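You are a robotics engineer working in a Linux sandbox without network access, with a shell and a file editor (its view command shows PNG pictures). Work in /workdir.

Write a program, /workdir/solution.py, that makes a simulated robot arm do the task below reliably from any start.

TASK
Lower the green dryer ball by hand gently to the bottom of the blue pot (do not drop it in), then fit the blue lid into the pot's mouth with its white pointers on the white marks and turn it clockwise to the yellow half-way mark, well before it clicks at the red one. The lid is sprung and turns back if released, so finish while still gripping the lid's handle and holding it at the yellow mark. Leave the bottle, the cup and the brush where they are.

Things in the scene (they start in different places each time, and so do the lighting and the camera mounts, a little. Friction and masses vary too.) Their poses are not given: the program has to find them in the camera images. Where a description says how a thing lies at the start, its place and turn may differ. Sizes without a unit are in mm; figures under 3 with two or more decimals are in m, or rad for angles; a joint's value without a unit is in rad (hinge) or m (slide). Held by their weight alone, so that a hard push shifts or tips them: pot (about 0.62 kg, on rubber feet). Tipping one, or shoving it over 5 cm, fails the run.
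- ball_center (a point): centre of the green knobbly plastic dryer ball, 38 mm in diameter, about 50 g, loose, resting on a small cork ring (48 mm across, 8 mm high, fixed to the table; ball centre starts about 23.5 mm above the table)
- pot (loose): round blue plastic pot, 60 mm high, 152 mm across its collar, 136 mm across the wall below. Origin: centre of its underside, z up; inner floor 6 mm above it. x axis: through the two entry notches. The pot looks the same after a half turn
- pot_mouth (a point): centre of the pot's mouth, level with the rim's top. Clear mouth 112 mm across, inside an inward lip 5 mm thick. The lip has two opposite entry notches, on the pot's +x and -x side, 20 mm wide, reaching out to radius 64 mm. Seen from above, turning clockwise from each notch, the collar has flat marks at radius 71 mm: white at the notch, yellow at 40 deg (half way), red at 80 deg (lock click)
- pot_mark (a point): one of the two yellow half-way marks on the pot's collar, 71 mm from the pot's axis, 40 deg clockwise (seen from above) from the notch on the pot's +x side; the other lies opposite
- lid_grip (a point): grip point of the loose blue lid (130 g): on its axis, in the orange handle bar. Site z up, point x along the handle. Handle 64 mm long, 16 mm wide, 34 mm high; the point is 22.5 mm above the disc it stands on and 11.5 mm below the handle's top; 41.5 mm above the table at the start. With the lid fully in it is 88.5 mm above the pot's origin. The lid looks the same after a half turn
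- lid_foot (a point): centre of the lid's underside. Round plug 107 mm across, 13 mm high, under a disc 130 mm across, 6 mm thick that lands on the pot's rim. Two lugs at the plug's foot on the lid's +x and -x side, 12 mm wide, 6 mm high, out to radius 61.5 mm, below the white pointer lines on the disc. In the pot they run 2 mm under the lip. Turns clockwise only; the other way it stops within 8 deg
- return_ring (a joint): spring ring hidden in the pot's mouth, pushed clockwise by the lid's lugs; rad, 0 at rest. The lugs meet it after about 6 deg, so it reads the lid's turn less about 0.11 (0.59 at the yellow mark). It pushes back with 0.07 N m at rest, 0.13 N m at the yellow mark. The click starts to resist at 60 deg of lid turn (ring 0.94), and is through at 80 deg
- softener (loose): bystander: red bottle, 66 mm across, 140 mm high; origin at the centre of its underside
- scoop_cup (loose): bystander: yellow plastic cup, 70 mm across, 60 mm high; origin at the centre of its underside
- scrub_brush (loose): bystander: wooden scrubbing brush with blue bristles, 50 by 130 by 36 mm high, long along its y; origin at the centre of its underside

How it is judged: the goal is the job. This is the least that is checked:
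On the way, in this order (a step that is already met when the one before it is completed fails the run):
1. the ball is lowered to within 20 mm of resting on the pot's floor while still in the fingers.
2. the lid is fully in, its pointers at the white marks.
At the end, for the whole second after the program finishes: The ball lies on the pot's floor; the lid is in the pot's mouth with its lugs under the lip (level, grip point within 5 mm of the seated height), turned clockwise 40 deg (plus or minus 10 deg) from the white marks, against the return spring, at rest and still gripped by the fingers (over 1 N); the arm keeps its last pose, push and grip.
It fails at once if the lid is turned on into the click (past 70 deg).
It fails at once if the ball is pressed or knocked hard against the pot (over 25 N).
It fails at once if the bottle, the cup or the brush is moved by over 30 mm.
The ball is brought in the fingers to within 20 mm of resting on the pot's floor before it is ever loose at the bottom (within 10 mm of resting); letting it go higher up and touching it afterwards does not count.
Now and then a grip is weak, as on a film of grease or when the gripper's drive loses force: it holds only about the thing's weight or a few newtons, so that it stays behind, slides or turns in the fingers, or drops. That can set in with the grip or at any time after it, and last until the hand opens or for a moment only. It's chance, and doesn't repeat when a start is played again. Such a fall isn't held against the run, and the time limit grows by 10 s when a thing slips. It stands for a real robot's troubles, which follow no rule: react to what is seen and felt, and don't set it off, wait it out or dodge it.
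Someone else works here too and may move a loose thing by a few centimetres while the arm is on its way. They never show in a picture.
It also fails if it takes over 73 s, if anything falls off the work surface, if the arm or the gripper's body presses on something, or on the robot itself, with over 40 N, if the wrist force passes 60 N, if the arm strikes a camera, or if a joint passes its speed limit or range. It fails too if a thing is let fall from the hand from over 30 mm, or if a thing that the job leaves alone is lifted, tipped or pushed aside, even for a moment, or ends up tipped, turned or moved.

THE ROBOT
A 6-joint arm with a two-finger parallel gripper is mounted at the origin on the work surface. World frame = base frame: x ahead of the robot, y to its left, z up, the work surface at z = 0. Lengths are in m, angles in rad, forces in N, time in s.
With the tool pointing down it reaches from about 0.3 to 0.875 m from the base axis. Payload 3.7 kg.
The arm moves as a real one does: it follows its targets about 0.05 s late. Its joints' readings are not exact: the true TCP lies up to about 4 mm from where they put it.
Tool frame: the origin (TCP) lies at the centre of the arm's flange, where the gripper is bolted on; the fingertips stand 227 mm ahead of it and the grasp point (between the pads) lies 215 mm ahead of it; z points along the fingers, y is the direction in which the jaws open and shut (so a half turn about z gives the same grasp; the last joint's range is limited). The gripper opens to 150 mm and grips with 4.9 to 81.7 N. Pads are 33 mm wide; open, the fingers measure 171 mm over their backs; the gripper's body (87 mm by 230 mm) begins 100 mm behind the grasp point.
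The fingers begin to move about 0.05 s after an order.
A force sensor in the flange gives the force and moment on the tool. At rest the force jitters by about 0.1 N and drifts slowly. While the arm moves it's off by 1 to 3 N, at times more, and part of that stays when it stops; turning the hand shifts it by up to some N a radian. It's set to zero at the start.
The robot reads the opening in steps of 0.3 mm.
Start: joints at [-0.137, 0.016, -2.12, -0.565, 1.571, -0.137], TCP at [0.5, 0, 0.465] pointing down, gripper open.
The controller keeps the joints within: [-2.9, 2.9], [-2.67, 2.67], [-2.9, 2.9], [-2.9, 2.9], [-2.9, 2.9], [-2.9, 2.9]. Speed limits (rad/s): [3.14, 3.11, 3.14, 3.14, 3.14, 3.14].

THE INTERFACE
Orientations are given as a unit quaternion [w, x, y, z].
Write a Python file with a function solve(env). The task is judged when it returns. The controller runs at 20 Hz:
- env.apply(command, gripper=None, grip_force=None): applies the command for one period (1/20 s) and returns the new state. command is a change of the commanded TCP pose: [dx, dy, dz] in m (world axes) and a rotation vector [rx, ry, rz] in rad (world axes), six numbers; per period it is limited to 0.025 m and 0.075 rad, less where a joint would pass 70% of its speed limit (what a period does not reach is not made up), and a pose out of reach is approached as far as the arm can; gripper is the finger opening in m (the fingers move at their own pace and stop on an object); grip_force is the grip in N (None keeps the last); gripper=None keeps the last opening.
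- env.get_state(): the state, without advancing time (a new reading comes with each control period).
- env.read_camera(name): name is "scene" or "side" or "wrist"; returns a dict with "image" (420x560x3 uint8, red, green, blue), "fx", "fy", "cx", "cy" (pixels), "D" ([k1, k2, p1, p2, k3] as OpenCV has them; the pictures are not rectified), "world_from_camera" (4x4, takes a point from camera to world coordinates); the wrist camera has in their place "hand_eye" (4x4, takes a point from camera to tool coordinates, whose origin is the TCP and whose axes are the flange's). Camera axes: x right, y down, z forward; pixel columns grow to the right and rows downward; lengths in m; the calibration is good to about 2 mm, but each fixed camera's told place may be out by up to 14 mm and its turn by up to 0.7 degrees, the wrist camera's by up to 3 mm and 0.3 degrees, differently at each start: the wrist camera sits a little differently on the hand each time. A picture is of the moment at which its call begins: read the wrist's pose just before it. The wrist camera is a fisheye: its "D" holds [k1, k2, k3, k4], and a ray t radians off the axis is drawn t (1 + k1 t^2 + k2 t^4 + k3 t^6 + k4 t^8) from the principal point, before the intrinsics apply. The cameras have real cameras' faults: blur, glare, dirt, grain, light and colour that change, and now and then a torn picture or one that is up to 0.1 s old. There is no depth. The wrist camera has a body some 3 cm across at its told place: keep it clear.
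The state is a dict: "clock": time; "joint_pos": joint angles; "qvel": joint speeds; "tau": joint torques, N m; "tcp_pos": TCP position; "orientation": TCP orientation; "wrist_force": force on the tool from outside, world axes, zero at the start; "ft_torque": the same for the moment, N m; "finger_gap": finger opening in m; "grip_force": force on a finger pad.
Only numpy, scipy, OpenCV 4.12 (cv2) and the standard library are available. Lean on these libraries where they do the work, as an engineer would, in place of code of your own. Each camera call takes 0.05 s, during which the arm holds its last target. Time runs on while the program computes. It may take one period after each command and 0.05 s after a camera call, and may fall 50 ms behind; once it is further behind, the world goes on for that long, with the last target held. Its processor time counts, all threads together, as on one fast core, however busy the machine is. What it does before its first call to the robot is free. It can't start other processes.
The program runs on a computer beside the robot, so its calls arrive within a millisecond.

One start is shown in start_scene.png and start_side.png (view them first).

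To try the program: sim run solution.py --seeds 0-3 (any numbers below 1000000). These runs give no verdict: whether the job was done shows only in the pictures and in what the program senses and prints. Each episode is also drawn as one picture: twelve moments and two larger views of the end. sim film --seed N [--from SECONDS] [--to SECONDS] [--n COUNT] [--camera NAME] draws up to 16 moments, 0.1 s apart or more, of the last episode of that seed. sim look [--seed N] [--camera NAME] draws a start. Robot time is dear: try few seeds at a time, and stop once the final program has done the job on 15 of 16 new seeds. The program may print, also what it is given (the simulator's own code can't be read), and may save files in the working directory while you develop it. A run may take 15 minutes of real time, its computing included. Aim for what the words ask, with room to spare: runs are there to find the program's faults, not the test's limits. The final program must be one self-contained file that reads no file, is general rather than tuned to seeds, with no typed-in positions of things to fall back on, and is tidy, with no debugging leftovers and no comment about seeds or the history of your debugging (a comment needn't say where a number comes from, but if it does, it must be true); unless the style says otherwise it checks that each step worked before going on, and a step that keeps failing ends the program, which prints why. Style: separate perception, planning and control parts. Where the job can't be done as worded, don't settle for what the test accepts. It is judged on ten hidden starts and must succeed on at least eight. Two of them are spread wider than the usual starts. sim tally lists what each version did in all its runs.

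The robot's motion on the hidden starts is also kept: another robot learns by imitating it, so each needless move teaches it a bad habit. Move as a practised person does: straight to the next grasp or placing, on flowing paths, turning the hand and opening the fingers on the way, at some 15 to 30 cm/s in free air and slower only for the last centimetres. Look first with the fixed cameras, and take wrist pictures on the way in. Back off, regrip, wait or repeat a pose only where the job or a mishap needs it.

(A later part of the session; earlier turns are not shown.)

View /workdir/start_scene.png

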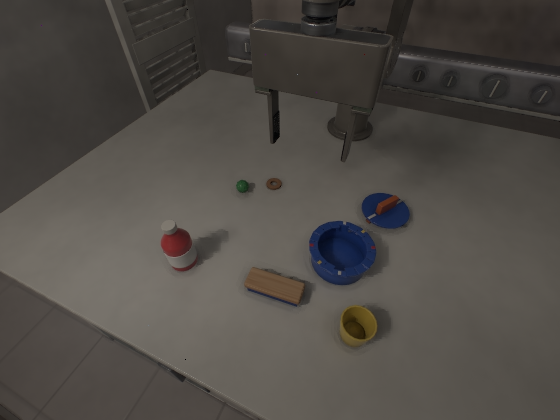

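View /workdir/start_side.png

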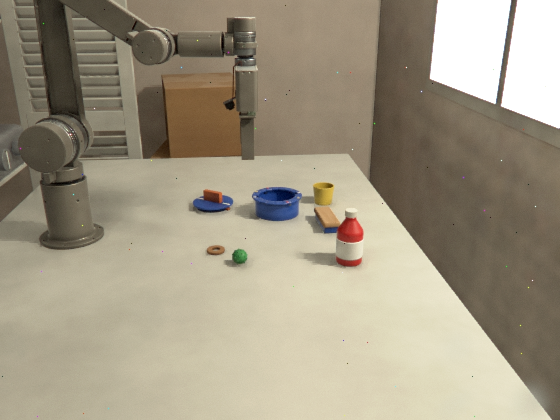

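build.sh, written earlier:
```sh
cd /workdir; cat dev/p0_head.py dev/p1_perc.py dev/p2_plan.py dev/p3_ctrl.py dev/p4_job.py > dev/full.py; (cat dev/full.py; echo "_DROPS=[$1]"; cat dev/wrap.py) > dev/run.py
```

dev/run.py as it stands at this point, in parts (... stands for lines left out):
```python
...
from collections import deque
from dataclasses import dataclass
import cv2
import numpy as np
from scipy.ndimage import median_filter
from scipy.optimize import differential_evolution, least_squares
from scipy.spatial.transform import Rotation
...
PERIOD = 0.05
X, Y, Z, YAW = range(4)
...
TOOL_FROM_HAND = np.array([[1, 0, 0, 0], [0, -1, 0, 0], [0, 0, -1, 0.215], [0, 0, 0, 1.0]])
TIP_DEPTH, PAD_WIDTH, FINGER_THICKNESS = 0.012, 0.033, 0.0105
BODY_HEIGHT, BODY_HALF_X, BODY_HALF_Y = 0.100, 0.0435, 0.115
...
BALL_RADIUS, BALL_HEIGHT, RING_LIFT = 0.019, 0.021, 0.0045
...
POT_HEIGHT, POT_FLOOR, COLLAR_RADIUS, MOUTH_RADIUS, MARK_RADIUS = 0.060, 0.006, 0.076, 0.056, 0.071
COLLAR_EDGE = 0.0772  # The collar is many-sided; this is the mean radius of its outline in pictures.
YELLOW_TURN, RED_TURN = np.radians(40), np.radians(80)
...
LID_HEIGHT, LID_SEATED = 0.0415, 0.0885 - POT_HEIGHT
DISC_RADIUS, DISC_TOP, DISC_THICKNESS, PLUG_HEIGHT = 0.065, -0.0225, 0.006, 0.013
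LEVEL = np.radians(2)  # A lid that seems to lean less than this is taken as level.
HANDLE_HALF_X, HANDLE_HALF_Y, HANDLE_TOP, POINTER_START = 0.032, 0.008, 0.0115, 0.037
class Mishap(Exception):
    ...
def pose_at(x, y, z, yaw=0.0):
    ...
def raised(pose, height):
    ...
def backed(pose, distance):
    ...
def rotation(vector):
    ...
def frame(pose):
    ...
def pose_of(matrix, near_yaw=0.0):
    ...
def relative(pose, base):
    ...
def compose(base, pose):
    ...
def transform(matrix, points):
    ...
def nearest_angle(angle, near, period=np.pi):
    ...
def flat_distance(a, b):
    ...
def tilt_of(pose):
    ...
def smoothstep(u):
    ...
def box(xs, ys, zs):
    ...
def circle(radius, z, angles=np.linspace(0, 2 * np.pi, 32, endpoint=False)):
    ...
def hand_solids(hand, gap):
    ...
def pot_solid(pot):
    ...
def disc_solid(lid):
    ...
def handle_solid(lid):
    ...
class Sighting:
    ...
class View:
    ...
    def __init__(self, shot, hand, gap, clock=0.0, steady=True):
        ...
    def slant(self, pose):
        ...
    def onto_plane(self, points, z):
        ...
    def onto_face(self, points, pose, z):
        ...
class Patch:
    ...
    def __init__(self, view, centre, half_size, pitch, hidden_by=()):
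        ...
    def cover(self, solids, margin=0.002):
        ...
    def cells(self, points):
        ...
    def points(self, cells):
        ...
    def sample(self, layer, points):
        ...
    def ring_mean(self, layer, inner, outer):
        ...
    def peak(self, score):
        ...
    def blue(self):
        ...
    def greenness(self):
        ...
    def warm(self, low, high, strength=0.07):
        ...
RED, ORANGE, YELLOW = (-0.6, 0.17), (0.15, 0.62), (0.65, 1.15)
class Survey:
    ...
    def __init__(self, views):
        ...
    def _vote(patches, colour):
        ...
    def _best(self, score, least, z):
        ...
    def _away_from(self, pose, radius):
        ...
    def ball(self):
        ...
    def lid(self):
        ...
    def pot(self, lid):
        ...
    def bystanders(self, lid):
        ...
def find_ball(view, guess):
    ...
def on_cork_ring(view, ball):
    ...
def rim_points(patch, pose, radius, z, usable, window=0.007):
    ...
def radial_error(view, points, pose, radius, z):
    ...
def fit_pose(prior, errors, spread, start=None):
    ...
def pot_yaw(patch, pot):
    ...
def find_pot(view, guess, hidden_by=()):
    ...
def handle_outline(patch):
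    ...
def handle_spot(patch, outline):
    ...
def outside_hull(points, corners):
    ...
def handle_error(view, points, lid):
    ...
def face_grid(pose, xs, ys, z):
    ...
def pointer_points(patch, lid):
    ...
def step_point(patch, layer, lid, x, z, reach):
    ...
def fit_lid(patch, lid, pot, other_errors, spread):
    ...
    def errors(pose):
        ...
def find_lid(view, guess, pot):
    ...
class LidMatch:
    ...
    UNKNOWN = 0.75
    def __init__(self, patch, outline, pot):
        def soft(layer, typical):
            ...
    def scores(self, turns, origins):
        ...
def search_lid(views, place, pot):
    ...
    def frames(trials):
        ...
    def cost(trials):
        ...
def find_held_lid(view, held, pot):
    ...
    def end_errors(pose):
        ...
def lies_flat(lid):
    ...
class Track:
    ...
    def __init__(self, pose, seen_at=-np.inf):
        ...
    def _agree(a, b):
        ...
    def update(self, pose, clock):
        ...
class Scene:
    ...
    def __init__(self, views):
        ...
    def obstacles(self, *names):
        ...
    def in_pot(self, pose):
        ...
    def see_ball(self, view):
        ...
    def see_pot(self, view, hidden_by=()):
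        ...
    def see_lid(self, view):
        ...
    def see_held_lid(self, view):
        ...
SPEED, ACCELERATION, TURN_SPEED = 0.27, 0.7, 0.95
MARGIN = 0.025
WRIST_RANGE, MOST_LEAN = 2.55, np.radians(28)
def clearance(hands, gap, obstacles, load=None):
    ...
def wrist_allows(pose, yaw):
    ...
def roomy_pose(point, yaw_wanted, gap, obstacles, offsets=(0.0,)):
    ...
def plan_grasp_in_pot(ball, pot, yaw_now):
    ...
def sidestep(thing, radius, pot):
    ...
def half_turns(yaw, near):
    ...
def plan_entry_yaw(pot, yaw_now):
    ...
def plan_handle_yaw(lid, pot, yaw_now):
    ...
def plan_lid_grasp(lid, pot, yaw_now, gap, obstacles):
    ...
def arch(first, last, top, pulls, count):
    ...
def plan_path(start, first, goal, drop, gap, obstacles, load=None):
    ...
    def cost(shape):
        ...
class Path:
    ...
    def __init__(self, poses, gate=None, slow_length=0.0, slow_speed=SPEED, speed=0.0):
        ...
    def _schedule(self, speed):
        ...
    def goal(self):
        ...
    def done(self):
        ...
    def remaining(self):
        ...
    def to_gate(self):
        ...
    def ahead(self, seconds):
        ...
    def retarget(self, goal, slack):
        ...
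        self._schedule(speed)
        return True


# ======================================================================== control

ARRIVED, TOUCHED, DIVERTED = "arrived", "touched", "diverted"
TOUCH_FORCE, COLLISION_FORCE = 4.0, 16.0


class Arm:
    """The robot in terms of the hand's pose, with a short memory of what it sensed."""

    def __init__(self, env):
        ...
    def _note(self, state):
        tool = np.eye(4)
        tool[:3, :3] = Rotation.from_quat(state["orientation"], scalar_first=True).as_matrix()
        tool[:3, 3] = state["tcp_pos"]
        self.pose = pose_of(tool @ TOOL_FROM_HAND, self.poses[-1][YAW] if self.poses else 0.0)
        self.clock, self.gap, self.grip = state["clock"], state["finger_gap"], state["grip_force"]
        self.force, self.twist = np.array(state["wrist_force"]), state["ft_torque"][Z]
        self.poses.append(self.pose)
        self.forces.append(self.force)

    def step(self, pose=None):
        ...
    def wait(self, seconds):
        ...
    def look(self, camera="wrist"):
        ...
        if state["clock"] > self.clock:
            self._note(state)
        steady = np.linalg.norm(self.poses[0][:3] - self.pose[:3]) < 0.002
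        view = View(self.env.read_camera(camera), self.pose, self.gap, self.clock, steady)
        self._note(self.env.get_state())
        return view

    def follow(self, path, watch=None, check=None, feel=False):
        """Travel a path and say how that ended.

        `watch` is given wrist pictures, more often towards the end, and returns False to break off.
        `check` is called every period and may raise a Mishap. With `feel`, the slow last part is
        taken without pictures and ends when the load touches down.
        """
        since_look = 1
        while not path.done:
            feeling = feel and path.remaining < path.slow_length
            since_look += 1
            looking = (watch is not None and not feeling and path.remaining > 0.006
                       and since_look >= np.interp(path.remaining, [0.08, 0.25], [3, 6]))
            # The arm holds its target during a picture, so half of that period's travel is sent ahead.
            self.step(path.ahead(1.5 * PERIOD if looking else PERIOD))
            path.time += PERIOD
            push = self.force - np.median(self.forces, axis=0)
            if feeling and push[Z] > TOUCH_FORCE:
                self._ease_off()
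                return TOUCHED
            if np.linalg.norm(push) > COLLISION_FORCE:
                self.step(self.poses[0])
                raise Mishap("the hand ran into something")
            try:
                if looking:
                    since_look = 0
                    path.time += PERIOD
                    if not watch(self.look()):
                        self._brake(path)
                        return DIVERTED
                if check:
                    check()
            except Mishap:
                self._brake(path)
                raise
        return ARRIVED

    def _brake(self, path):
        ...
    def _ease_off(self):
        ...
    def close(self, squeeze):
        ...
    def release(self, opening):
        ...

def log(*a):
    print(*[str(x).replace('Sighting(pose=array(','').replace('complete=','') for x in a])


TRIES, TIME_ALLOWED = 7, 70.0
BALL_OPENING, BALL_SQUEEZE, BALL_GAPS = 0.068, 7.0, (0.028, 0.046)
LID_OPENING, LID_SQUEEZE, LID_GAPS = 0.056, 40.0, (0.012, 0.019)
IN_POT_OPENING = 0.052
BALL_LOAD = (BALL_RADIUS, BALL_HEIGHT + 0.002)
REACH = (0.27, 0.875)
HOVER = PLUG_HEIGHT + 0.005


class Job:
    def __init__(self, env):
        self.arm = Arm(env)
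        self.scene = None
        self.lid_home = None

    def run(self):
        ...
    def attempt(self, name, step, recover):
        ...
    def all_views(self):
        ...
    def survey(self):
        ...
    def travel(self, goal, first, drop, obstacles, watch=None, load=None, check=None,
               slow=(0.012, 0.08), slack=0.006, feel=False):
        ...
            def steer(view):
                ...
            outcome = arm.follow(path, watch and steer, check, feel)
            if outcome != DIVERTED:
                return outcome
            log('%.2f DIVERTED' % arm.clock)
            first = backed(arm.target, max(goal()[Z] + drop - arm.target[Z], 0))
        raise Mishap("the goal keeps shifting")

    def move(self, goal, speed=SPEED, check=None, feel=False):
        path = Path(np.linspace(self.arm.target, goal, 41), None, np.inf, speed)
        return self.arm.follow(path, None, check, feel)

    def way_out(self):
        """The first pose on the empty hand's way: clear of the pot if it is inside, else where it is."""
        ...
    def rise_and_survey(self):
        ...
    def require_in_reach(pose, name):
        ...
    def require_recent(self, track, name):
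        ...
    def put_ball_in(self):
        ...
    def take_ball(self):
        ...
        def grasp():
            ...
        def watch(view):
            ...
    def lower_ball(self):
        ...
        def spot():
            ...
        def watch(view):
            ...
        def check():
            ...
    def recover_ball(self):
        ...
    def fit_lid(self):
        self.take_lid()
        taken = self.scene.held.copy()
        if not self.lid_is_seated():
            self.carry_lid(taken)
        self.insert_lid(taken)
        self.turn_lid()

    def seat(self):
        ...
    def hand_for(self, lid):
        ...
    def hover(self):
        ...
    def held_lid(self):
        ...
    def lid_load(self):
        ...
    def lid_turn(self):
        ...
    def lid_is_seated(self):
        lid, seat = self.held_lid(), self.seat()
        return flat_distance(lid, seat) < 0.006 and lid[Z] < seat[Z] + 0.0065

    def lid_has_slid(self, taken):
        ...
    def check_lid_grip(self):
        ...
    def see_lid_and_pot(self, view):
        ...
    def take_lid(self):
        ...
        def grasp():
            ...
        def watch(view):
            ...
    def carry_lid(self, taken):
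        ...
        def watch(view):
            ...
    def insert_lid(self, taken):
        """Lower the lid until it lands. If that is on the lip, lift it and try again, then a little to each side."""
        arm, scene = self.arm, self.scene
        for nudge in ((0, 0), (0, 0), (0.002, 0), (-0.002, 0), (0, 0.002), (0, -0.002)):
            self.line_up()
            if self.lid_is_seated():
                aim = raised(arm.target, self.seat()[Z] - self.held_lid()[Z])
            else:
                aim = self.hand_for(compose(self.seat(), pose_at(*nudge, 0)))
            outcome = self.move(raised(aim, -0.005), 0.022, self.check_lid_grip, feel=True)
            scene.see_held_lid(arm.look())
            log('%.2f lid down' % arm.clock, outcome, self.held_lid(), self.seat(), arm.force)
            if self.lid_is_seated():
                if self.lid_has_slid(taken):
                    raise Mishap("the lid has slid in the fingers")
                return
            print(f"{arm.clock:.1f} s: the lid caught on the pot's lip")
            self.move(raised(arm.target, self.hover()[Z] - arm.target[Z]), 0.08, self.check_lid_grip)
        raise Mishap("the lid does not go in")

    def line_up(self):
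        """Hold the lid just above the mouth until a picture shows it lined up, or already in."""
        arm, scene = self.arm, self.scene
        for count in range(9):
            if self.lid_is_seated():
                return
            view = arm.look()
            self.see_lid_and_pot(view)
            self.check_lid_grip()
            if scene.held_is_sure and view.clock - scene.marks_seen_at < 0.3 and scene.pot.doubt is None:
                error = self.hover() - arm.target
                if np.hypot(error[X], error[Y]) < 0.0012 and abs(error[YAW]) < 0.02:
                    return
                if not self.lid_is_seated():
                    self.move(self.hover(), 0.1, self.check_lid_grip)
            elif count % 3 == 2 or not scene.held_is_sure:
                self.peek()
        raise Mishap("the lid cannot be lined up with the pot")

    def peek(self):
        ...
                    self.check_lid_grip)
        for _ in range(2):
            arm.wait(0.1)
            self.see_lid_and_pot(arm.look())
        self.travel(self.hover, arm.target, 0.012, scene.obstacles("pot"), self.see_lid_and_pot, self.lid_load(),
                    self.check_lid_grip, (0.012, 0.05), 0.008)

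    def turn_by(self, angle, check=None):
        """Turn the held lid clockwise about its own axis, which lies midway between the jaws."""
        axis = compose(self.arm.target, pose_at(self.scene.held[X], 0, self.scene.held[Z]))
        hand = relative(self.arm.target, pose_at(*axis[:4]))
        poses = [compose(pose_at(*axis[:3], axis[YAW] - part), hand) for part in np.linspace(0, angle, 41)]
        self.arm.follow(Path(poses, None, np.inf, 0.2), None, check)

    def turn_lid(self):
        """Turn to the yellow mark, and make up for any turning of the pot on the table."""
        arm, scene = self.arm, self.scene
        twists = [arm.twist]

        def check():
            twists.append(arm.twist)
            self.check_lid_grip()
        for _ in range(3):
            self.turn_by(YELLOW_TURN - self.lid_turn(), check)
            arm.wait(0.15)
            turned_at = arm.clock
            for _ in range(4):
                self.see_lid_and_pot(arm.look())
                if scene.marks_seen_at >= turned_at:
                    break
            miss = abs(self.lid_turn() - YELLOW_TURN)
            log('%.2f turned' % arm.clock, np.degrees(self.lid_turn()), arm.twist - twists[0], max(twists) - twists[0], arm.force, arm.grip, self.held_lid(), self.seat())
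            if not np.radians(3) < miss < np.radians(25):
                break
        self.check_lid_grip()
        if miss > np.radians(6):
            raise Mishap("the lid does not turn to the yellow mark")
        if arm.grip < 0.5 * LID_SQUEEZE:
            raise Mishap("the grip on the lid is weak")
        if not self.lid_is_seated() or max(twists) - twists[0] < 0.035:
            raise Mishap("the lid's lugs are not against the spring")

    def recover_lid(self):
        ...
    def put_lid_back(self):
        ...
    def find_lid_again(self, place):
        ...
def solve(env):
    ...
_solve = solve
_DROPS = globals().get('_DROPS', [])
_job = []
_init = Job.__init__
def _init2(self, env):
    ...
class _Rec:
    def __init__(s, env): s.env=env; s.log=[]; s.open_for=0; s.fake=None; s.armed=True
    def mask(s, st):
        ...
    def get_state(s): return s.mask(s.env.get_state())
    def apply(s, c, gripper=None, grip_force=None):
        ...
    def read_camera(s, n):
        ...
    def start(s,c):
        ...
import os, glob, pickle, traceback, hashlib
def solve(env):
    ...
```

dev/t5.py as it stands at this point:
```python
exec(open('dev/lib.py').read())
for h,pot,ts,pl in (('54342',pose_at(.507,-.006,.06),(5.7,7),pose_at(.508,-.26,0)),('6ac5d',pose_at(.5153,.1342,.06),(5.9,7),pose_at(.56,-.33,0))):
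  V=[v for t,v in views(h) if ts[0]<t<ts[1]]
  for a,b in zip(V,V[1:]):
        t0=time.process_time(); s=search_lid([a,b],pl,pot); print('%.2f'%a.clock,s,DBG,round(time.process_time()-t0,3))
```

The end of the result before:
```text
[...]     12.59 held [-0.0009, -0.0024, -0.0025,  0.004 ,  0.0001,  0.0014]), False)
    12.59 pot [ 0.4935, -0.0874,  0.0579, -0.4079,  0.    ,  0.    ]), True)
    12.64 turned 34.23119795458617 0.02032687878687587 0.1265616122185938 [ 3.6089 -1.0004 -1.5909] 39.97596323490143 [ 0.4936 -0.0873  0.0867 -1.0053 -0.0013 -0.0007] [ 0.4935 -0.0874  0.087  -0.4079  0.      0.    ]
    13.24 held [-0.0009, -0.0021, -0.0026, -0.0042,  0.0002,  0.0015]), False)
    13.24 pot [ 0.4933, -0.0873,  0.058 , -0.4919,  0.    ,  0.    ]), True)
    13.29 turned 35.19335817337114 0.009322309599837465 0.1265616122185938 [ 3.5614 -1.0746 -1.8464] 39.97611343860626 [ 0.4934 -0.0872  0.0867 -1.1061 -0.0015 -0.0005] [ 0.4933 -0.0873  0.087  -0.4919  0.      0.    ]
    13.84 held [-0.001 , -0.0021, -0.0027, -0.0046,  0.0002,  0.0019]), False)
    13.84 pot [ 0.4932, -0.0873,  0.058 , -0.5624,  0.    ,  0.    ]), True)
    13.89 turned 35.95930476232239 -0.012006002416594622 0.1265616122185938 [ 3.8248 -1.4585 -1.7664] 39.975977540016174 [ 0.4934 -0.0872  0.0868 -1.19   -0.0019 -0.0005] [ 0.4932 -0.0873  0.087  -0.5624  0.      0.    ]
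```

```bash
cd /workdir; cat dev/full.py > dev/exp.py; cat >> dev/exp.py <<'E'

def turn_exp(self):
    arm, scene = self.arm, self.scene
    z0 = arm.target[Z]
    for depth, speed in ((-0.0005,0.2),(0.0006,0.2),(0.0014,0.2),(-0.0005,0.27)):
        self.move(pose_at(*arm.target[:2], z0 - depth, arm.target[YAW]), 0.02); arm.wait(0.2)
        p0 = scene.pot.pose.copy(); rec=[]
        def chk(): rec.append((np.degrees(arm.pose[YAW]), arm.twist, arm.force[Z]))
        self.turn_by(np.radians(42) - self.lid_turn(), chk); n=len(rec)
        for k in range(2):
            arm.wait(0.15 + 0.5*k); self.see_lid_and_pot(arm.look()); self.see_lid_and_pot(arm.look())
            print('EXP', depth, 'turn %.1f'%np.degrees(self.lid_turn()), 'pot slip', (scene.pot.pose-p0)[:2]*1e3, np.degrees(scene.pot.pose[YAW]-p0[YAW]).round(1), arm.force, arm.twist)
        self.turn_by(-self.lid_turn(), chk)
        print('EXP fwd', np.array(rec[3:n:3]).round(2).tolist()); print('EXP back', np.array(rec[n+3::3]).round(2).tolist())
        arm.wait(0.1); self.see_lid_and_pot(arm.look()); self.see_lid_and_pot(arm.look())
        if depth>0.001: break
Job.turn_lid = turn_exp
E
cat dev/wrap.py >> dev/exp.py; sim run dev/exp.py --seeds 5 | grep -E "EXP|seed|peaks|rror"
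```

```text
seed 5: ran (24.58 s, 0.13 s of it while the program computed)
  peaks (forces smoothed over 0.04 s; joint_speed as a share of its limit): {'wrist_N': 18.87, 'joint_speed': 0.66}
    EXP -0.0005 turn 32.1 pot slip [-0.5236  0.4185] -9.9 [ 4.048  -0.9727 -1.0149] -0.012194335793144754
    EXP -0.0005 turn 31.8 pot slip [-0.7207  0.3737] -10.2 [ 4.8281 -0.9783 -0.7107] -0.025834266785044968
    EXP fwd [[-19.66, -0.06, -0.82], [-24.43, 0.03, -0.48], [-30.46, 0.04, -0.59], [-36.51, 0.03, -0.75], [-42.55, -0.01, -1.04], [-48.59, 0.03, -1.96], [-54.57, -0.03, -1.97], [-58.65, -0.02, -1.01]]
    EXP back [[-58.03, -0.08, -0.28], [-53.22, -0.06, -0.95], [-47.21, -0.06, -0.56], [-41.17, -0.04, -1.08], [-35.15, -0.05, -1.45], [-30.19, -0.07, -0.93], [-28.31, -0.06, -0.55]]
    EXP 0.0006 turn 38.9 pot slip [-1.0896  1.058 ] -3.0 [5.8236 0.6385 2.089 ] 0.006383061609598175
    EXP 0.0006 turn 38.1 pot slip [-1.4371  0.7975] -3.8 [5.1419 0.5429 0.6821] -0.02686891569002206
    EXP fwd [[-29.87, -0.03, 0.73], [-34.61, 0.04, -0.01], [-40.63, 0.02, -0.05], [-46.66, 0.03, -0.16], [-52.7, 0.01, -0.25], [-58.73, -0.01, -1.79], [-64.69, -0.02, -0.71], [-68.73, -0.04, 0.51]]
    EXP back [[-68.16, -0.06, -0.31], [-63.38, -0.11, 0.3], [-57.36, -0.08, 1.62], [-51.33, -0.07, 1.34], [-45.3, -0.11, 1.9], [-39.27, -0.1, 2.03], [-34.19, -0.14, 2.6], [-32.18, -0.14, 1.35]]
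    EXP 0.0014 turn 42.1 pot slip [-1.8183  0.7454] 0.3 [ 1.3638 -3.0462  9.6383] 0.15126551498313845
    EXP 0.0014 turn 42.2 pot slip [-1.8032  0.7673] 0.3 [ 1.3366 -3.0574  9.7369] 0.1353759018683668
    EXP fwd [[-33.66, -0.02, 5.95], [-38.4, 0.05, 5.47], [-44.41, 0.09, 3.93], [-50.45, 0.07, 4.53], [-56.48, 0.07, 5.49], [-62.51, 0.14, 7.33], [-68.47, 0.13, 9.17], [-72.56, 0.12, 9.23]]
    EXP back [[-72.0, -0.17, 9.11], [-67.24, -0.18, 8.48], [-61.22, -0.17, 8.34], [-55.18, -0.17, 7.63], [-49.15, -0.12, 6.39], [-43.11, -0.15, 6.94], [-37.14, -0.13, 5.97], [-33.01, -0.16, 6.28]]
seed 5 drawn, picture: /workdir/pics/film_11_5.png
```

```bash
cd /workdir; python3 - <<'E'
exec(open('dev/ed.py').read())
sub(C,[("check=None, feel=False):","check=None, feel=False, press=None):"),
('''        taken without pictures and ends when the load touches down.
''','''        taken without pictures and ends when the load touches down. With `press`, the height gives
        a little to keep the upward force at that reading.
'''),
("        since_look = 1\n","        since_look, sink = 1, 0.0\n"),
("            self.step(path.ahead(1.5 * PERIOD if looking else PERIOD))\n","""            if press is not None:
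                sink = np.clip(sink + PRESS_GAIN * (press - self.force[Z]), -0.003, 0.003)
            self.step(raised(path.ahead(1.5 * PERIOD if looking else PERIOD), -sink))
"""),
("TOUCH_FORCE, COLLISION_FORCE = 4.0, 16.0","TOUCH_FORCE, COLLISION_FORCE, PRESS_GAIN = 4.0, 16.0, 3e-5"),
('''        self.force, self.twist = np.array(state["wrist_force"]), state["ft_torque"][Z]''','''        self.force = np.array(state["wrist_force"])''')])
sub(J,[("def turn_by(self, angle, check=None):","def turn_by(self, angle, check=None, press=None):"),("np.inf, 0.2), None, check)","np.inf, 0.2), check=check, press=press)"),
('''        """Turn to the yellow mark, and make up for any turning of the pot on the table."""
        arm, scene = self.arm, self.scene
        twists = [arm.twist]

        def check():
            twists.append(arm.twist)
            self.check_lid_grip()
''','''        """Turn to the yellow mark, pressing down so that the pot's feet hold against the spring.
        If the pot creeps round all the same, make up for it."""
        arm, scene = self.arm, self.scene
'''),
("self.lid_turn(), check)","self.lid_turn(), self.check_lid_grip, self.free_force + LID_PRESS)"),
("arm.twist - twists[0], max(twists) - twists[0], arm.force,","scene.pot.pose[YAW], arm.force[Z] - self.free_force,"),
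('''        if not self.lid_is_seated() or max(twists) - twists[0] < 0.035:
            raise Mishap("the lid's lugs are not against the spring")''','''        if not self.lid_is_seated():
            raise Mishap("the lid is not down in the pot's mouth")'''),
("            outcome = self.move(raised(aim","            self.free_force = np.median(arm.forces, axis=0)[Z]\n            outcome = self.move(raised(aim"),
("lid[Z] < seat[Z] + 0.0065","lid[Z] < seat[Z] + 0.005 and tilt_of(lid) < 0.07"),
("LID_OPENING, LID_SQUEEZE, LID_GAPS = 0.056, 40.0, (0.012, 0.019)","LID_OPENING, LID_SQUEEZE, LID_GAPS, LID_PRESS = 0.056, 40.0, (0.012, 0.019), 10.0"),
("        self.lid_home = None\n","        self.lid_home = None\n        self.free_force = 0.0\n")])
E
sh dev/build.sh "('ball',0.035,0),('lid',0.125,0),('lid',0.085,0),('lid',0.004,0)";  sim run dev/run.py --seeds 8 > dev/out.txt; grep -vE " (pot|held|lid) \[" dev/out.txt
```

```text
seed 8: ran (52.98 s, 0.83 s of it while the program computed)
  peaks (forces smoothed over 0.04 s; joint_speed as a share of its limit): {'wrist_N': 41.46, 'joint_speed': 0.7}; upsets: ['pot was moved 16 mm at 3.0 s']
  printed:
    LOG d0b30
    0.47 ball [ 0.5311 -0.2224  0.021   0.      0.      0.    ]
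    0.82 ball [ 0.5313 -0.222   0.021   0.      0.      0.    ]
    1.12 ball [ 0.5309 -0.2215  0.021   0.      0.      0.    ]
    1.38 ball [ 0.5314 -0.2208  0.021   0.      0.      0.    ]
    1.57 ball [ 0.5312 -0.2207  0.021   0.      0.      0.    ]
    1.77 ball [ 0.5313 -0.2207  0.021   0.      0.      0.    ]
    2.23 ball gap 0.037515 6.999753713607788 [ 0.5316 -0.2207  0.0231 -0.0003 -0.0001 -0.0014] False
    3.88 FORCED DROP ball [ 0.4865 -0.0129  0.1207  1.2027  0.0013 -0.0044]
    4.4 s: the ball slipped out of the fingers
    4.83 search [0.4751 0.0538 0.025  0.     0.     0.    ]
    5.08 search [0.4752 0.0543 0.025  0.     0.     0.    ]
    5.33 ball None
    5.67 ball None
    5.92 ball [0.4757 0.0552 0.025  0.     0.     0.    ]
    6.12 ball [0.4764 0.0561 0.025  0.     0.     0.    ]
    6.33 ball [0.4769 0.0572 0.025  0.     0.     0.    ]
    6.53 ball None
    6.88 ball gap 0.03721 7.003940865397453 [0.4792 0.0433 0.0274 1.7208 0.2734 0.0412] False
    8.07 ball down touched [ 0.4852  0.0148  0.0305  1.7214  0.0006 -0.0055] 0.02738866104282664 [11.9054  2.0871  8.3938]
    8.32 ball [0.4835 0.0257 0.025  0.     0.     0.    ]
    9.32 pot None
    9.62 pot None
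    10.88 lid gap 0.01586 39.98129367828369 [ 0.6408  0.2738  0.0501  1.2752  0.0015 -0.0004]
    12.12 pot None
    12.32 held None
    12.6 s: the lid slipped out of the fingers
    13.22 flat [0.5227, 0.0699, 0.1012, 0.5445, 0.    , 0.    ]), True)
    15.18 search [0.523  0.0695 0.1018 0.5446 0.0069 0.0046] (-0.946, 126, array([0.5238, 0.0708, 0.1005]))
    17.71 lid gap 0.01586 39.86219108104706 [0.5227 0.0707 0.1021 0.5448 0.0076 0.0037]
    17.91 pot None
    18.4 s: the lid slipped out of the fingers
    18.96 flat [0.4994, 0.0507, 0.0943, 0.514 , 0.    , 0.    ]), False)
    20.86 search [ 0.4971  0.0499  0.0915  0.8627 -0.6337  0.4157] (-0.844, 67, array([0.5018, 0.0503, 0.1042]))
    23.56 lid gap 0.01647 39.15782979049254 [ 0.5009  0.0559  0.1064  0.8626 -0.4075  0.2663]
    23.86 held None
    24.21 pot None
    24.91 held None
    25.2 s: the lid slipped out of the fingers
    25.81 flat [0.4805, 0.0157, 0.0818, 0.3503, 0.    , 0.    ]), False)
    27.76 search [ 0.4876  0.0168  0.0987  0.3278  0.1479 -0.3678] (-0.938, 71, array([0.4896, 0.0172, 0.1112]))
    30.27 lid gap 0.01586 39.98390972614288 [ 0.4887  0.0144  0.1003  0.3267  0.1518 -0.3755]
    30.52 pot None
    31.52 PEEK
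    34.67 lid down touched [ 0.4842  0.0111  0.0934  0.3877  0.0279 -0.0628] [0.4828 0.0106 0.0888 0.403  0.     0.    ] [ 0.6056 -0.0213  8.845 ]
    34.7 s: the lid has slid in the fingers
    36.58 lid gap 0.01586 39.949684739112854 [ 0.4834  0.0122  0.0851  0.3911  0.0275 -0.059 ]
    37.27 PEEK
    40.23 lid down touched [ 0.4837  0.011   0.0949  0.3916  0.0277 -0.0604] [0.4829 0.0105 0.0888 0.4015 0.     0.    ] [ 2.9039 -0.8628 -1.2702]
    40.2 s: the lid caught on the pot's lip
    41.17 lid down touched [ 0.4861  0.011   0.0926  0.3907  0.0269 -0.0681] [0.4835 0.0107 0.0888 0.4018 0.     0.    ] [-16.8057   1.0995  41.5382]
    41.2 s: the lid caught on the pot's lip
    41.3 s: the hand ran into something
    41.92 flat [0.4864, 0.0128, 0.0814, 0.3862, 0.    , 0.    ]), False)
    44.02 search [ 0.4895  0.013   0.0861  0.378   0.0425 -0.0828] (-0.896, 68, array([0.4909, 0.0132, 0.0921]))
    46.28 lid gap 0.01586 39.64025437831879 [ 0.4897  0.0145  0.0836  0.3688  0.0613 -0.1242]
    47.13 PEEK
    50.23 lid down touched [ 0.4908  0.0131  0.0939  0.3903  0.0223 -0.0483] [0.489  0.0126 0.0888 0.3978 0.     0.    ] [-2.9319 -0.5089 11.4246]
    50.2 s: the lid caught on the pot's lip
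    51.18 lid down touched [ 0.4907  0.0131  0.0937  0.3902  0.0221 -0.0483] [0.489  0.0126 0.0888 0.398  0.     0.    ] [-2.7009 -0.1546 12.2953]
    51.2 s: the lid has slid in the fingers
    51.7 s: the hand ran into something
    Stopped: could not fit and turn the lid: the hand ran into something.
seed 8 drawn, picture: /workdir/pics/film_12_8.png
1 run
```

```bash
cd /workdir; sed -n '/^    27.76/,/^    42/p' dev/out.txt; python3 -c "
exec(open('dev/lib.py').read())
V=[(t,v) for t,v in views('d0b30') if any(abs(t-x)<0.04 for x in (8.27,14.0,15.0,19.7,20.7,23.56,24.9,27.6,30.27,34.6,36.58,40.18,41.87,43.85,46.28,50.18))]
print([round(t,2) for t,v in views('d0b30') if t>12])"; sim film --seed 8 --from 12 --to 38 --n 16 --camera scene
```

```text
    27.76 search [ 0.4876  0.0168  0.0987  0.3278  0.1479 -0.3678] (-0.938, 71, array([0.4896, 0.0172, 0.1112]))
    30.27 lid gap 0.01586 39.98390972614288 [ 0.4887  0.0144  0.1003  0.3267  0.1518 -0.3755]
    30.27 held [-0.0028, -0.0009, -0.0035, -0.0001, -0.0022,  0.0032]), False)
    30.52 held [-0.0029, -0.0011, -0.0038,  0.0017, -0.0017,  0.0029]), False)
    30.52 pot None
    30.77 held [-0.0023, -0.0015, -0.0026,  0.0042, -0.0002, -0.0002]), False)
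    30.77 pot [0.4825, 0.0104, 0.0568, 0.3977, 0.    , 0.    ]), False)
    30.98 held [-0.0024, -0.0014, -0.0027, -0.0006, -0.0001, -0.0001]), False)
    30.98 pot [0.4817, 0.0082, 0.0508, 0.3977, 0.    , 0.    ]), False)
    31.18 held [-0.0023, -0.0012, -0.0026, -0.0035, -0.0001, -0.0002]), False)
    31.18 pot [0.4827, 0.0108, 0.0567, 0.4025, 0.    , 0.    ]), True)
    31.48 held [-0.0023, -0.0011, -0.0028, -0.006 , -0.    , -0.0001]), False)
    31.48 pot [0.4827, 0.0105, 0.059 , 0.4029, 0.    , 0.    ]), True)
    31.52 PEEK
    32.67 held [-0.0015, -0.0009, -0.002 , -0.005 , -0.0039,  0.0632]), True)
    32.67 pot [0.4839, 0.0097, 0.0602, 0.4026, 0.    , 0.    ]), True)
    32.83 held [-0.0015, -0.001 , -0.002 , -0.0046, -0.0028,  0.0657]), True)
    32.83 pot [0.4839, 0.0097, 0.0603, 0.402 , 0.    , 0.    ]), True)
    33.08 held [-0.0015, -0.001 , -0.0023, -0.0046, -0.002 ,  0.0676]), True)
    33.08 pot [0.484 , 0.0097, 0.0601, 0.3995, 0.    , 0.    ]), True)
    33.33 held [-0.0007, -0.0008, -0.0029, -0.005 , -0.0017,  0.0985]), True)
    33.33 pot [0.4835, 0.0101, 0.059 , 0.3969, 0.    , 0.    ]), True)
    33.52 held [-0.0009, -0.0015, -0.0012,  0.0027,  0.0011,  0.0716]), False)
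    33.52 pot [0.4828, 0.0107, 0.0577, 0.3968, 0.    , 0.    ]), True)
    33.73 held [-0.0004, -0.0013, -0.0002,  0.0005, -0.0023,  0.0818]), False)
    33.73 pot [0.4816, 0.0106, 0.0628, 0.3968, 0.    , 0.    ]), False)
    33.98 held [-0.0005, -0.0013, -0.0004,  0.0015, -0.0023,  0.0818]), False)
    33.98 pot [0.4828, 0.0106, 0.0589, 0.403 , 0.    , 0.    ]), True)
    34.62 held [-0.0015, -0.0014,  0.0004,  0.0005, -0.0024,  0.0821]), False)
    34.67 lid down touched [ 0.4842  0.0111  0.0934  0.3877  0.0279 -0.0628] [0.4828 0.0106 0.0888 0.403  0.     0.    ] [ 0.6056 -0.0213  8.845 ]
    34.7 s: the lid has slid in the fingers
    34.88 held [-0.0019, -0.0011, -0.    , -0.0045, -0.0023,  0.0823]), False)
    36.58 lid gap 0.01586 39.949684739112854 [ 0.4834  0.0122  0.0851  0.3911  0.0275 -0.059 ]
    36.58 held [-0.0003, -0.0019,  0.009 ,  0.0137, -0.0003, -0.0002]), False)
    36.73 held [-0.0003, -0.0021,  0.009 ,  0.0171, -0.0001, -0.    ]), False)
    36.73 pot [0.4829, 0.0107, 0.0597, 0.4037, 0.    , 0.    ]), True)
    36.92 held [-0.0003, -0.002 ,  0.0092,  0.0162, -0.0001, -0.    ]), False)
    36.92 pot [0.4828, 0.0107, 0.0585, 0.4035, 0.    , 0.    ]), True)
    37.23 held [-0.0002, -0.0021,  0.0092,  0.018 , -0.0001, -0.0001]), False)
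    37.23 pot [0.4829, 0.0104, 0.0588, 0.4037, 0.    , 0.    ]), True)
    37.27 PEEK
    38.42 held [-0.0007, -0.0014,  0.006 , -0.0028,  0.0076,  0.0033]), True)
    38.42 pot [0.4841, 0.0097, 0.0603, 0.4025, 0.    , 0.    ]), True)
    38.58 held [-0.0007, -0.0014,  0.006 , -0.0043,  0.0069,  0.0032]), True)
    38.58 pot [0.4841, 0.0098, 0.0603, 0.4026, 0.    , 0.    ]), True)
    38.83 held [-0.0007, -0.0014,  0.0059, -0.004 ,  0.0083,  0.0025]), True)
    38.83 pot [0.4875, 0.0082, 0.0624, 0.4023, 0.    , 0.    ]), True)
    39.08 held [-0.0008, -0.0013,  0.0058, -0.0072,  0.0046,  0.0026]), True)
    39.08 pot [0.4837, 0.0101, 0.0591, 0.3973, 0.    , 0.    ]), True)
    39.27 held [-0.0006, -0.0014,  0.0062, -0.0036,  0.0051,  0.0001]), False)
    39.27 pot [0.4831, 0.0105, 0.0576, 0.3968, 0.    , 0.    ]), True)
    39.48 held [-0.0005, -0.0013,  0.0065, -0.0052,  0.    , -0.0001]), False)
    39.48 pot [0.4828, 0.0107, 0.0579, 0.4043, 0.    , 0.    ]), True)
    39.73 held [-0.0005, -0.001 ,  0.0065, -0.0099,  0.0001, -0.0001]), False)
    39.73 pot [0.4829, 0.0105, 0.0587, 0.4015, 0.    , 0.    ]), True)
    40.17 held [-0.0005, -0.0011,  0.0066, -0.007 ,  0.0001, -0.0001]), False)
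    40.23 lid down touched [ 0.4837  0.011   0.0949  0.3916  0.0277 -0.0604] [0.4829 0.0105 0.0888 0.4015 0.     0.    ] [ 2.9039 -0.8628 -1.2702]
    40.2 s: the lid caught on the pot's lip
    40.48 held [-0.0005, -0.0011,  0.0065, -0.0083,  0.0001, -0.0001]), False)
    40.48 pot [0.4835, 0.0107, 0.0588, 0.4018, 0.    , 0.    ]), True)
    41.12 held [-0.0005, -0.0013,  0.0065, -0.0029,  0.    , -0.0001]), False)
    41.17 lid down touched [ 0.4861  0.011   0.0926  0.3907  0.0269 -0.0681] [0.4835 0.0107 0.0888 0.4018 0.     0.    ] [-16.8057   1.0995  41.5382]
    41.2 s: the lid caught on the pot's lip
    41.3 s: the hand ran into something
    41.48 held [-0.0012, -0.0018,  0.0055,  0.0064, -0.0002,  0.    ]), False)
    41.92 flat [0.4864, 0.0128, 0.0814, 0.3862, 0.    , 0.    ]), False)
    44.02 search [ 0.4895  0.013   0.0861  0.378   0.0425 -0.0828] (-0.896, 68, array([0.4909, 0.0132, 0.0921]))
    46.28 lid gap 0.01586 39.64025437831879 [ 0.4897  0.0145  0.0836  0.3688  0.0613 -0.1242]
    46.28 held [-0.0023, -0.0017,  0.0026,  0.0053, -0.0002,  0.0003]), False)
    46.43 held [-0.0023, -0.0017,  0.0026,  0.0055, -0.0002,  0.0003]), False)
    46.43 pot [0.4906, 0.0126, 0.0597, 0.398 , 0.    , 0.    ]), True)
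    46.63 held [-0.0023, -0.0016,  0.0025,  0.0014, -0.0001,  0.0004]), False)
    46.63 pot [0.489 , 0.0127, 0.0583, 0.3962, 0.    , 0.    ]), True)
    46.83 held [-0.0022, -0.0014,  0.0028, -0.0016, -0.    ,  0.0004]), False)
    46.83 pot [0.4888, 0.0126, 0.0583, 0.3962, 0.    , 0.    ]), False)
    47.08 held [-0.0023, -0.0012,  0.0026, -0.0041,  0.    ,  0.0004]), False)
    47.08 pot [0.4889, 0.0125, 0.0591, 0.3966, 0.    , 0.    ]), True)
    47.13 PEEK
    48.28 held [ 0.    , -0.0023,  0.0051,  0.0075,  0.0219,  0.1242]), True)
    48.28 pot [0.4901, 0.0117, 0.0603, 0.3976, 0.    , 0.    ]), True)
    48.43 held [ 0.0002, -0.0021,  0.0051,  0.0065,  0.0178,  0.131 ]), True)
    48.43 pot [0.4901, 0.0117, 0.0604, 0.3971, 0.    , 0.    ]), True)
    48.68 held [ 0.0001, -0.0021,  0.0049,  0.0066,  0.0182,  0.1306]), True)
    48.68 pot [0.4902, 0.0117, 0.0602, 0.3953, 0.    , 0.    ]), True)
    48.93 held [-0.0002, -0.0019,  0.0054,  0.0064,  0.0084,  0.11  ]), True)
    48.93 pot [0.4898, 0.012 , 0.0591, 0.3928, 0.    , 0.    ]), True)
    49.13 held [ 0.0006, -0.0025,  0.006 ,  0.0135,  0.0179,  0.1258]), False)
    49.13 pot [0.4894, 0.0125, 0.0575, 0.3935, 0.    , 0.    ]), True)
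    49.33 held [ 0.0006, -0.0024,  0.006 ,  0.0143,  0.0136,  0.1192]), False)
    49.33 pot [0.4894, 0.0128, 0.0562, 0.3984, 0.    , 0.    ]), True)
    49.58 held [ 0.0006, -0.0025,  0.0061,  0.016 ,  0.0135,  0.1192]), False)
    49.58 pot [0.489 , 0.0126, 0.0588, 0.3978, 0.    , 0.    ]), True)
    50.18 held [ 0.0006, -0.0024,  0.0062,  0.0143,  0.0136,  0.1192]), False)
    50.23 lid down touched [ 0.4908  0.0131  0.0939  0.3903  0.0223 -0.0483] [0.489  0.0126 0.0888 0.3978 0.     0.    ] [-2.9319 -0.5089 11.4246]
    50.2 s: the lid caught on the pot's lip
    50.53 held [ 0.0006, -0.0024,  0.0062,  0.0143,  0.0136,  0.1192]), False)
    50.53 pot [0.489 , 0.0126, 0.059 , 0.398 , 0.    , 0.    ]), True)
    51.13 held [ 0.0006, -0.0025,  0.0062,  0.0147,  0.0136,  0.1192]), False)
    51.18 lid down touched [ 0.4907  0.0131  0.0937  0.3902  0.0221 -0.0483] [0.489  0.0126 0.0888 0.398  0.     0.    ] [-2.7009 -0.1546 12.2953]
    51.2 s: the lid has slid in the fingers
    51.38 held [ 0.0006, -0.0025,  0.0062,  0.0158,  0.0135,  0.1192]), False)
    51.7 s: the hand ran into something
    Stopped: could not fit and turn the lid: the hand ran into something.
seed 8 drawn, picture: /workdir/pics/film_12_8.png
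1 run
[12.12, 12.32, 13.18, 14.12, 15.12, 17.71, 17.91, 18.11, 18.91, 19.81, 20.81, 23.56, 23.86, 24.21, 24.46, 24.66, 24.91, 25.76, 26.71, 27.71, 30.27, 30.52, 30.77, 30.98, 31.18, 31.48, 32.67, 32.83, 33.08, 33.33, 33.52, 33.73, 33.98, 34.62, 34.88, 36.58, 36.73, 36.92, 37.23, 38.42, 38.58, 38.83, 39.08, 39.27, 39.48, 39.73, 40.17, 40.48, 41.12, 41.48, 41.88, 42.98, 43.98, 46.28, 46.43, 46.63, 46.83, 47.08, 48.28, 48.43, 48.68, 48.93, 49.13, 49.33, 49.58, 50.18, 50.53, 51.13, 51.38]
picture: /workdir/pics/part_1_8.png
```

View /workdir/pics/part_1_8.png

```bash
cd /workdir; python3 -c "
exec(open('dev/lib.py').read())
ims=[]
for t,v in views('d0b30'):
  if any(abs(t-x)<0.03 for x in (8.3,14.12,19.81,20.81,23.56,24.66,26.71,27.71,30.27,32.67,34.62,36.58,38.42,40.17,42.98,43.98)):
    im=np.clip(v.image[110:320,150:400]*v.gains,0,255).astype(np.uint8)[...,::-1];im=cv2.resize(im,None,fx=1.5,fy=1.5);cv2.putText(im,'%.2f'%t,(5,18),0,.6,(0,255,255),1);ims.append(im)
while len(ims)%4: ims.append(ims[0]*0)
cv2.imwrite('dev/a.png',np.vstack([np.hstack(ims[i:i+4]) for i in range(0,len(ims),4)]))"
```

View /workdir/dev/a.png

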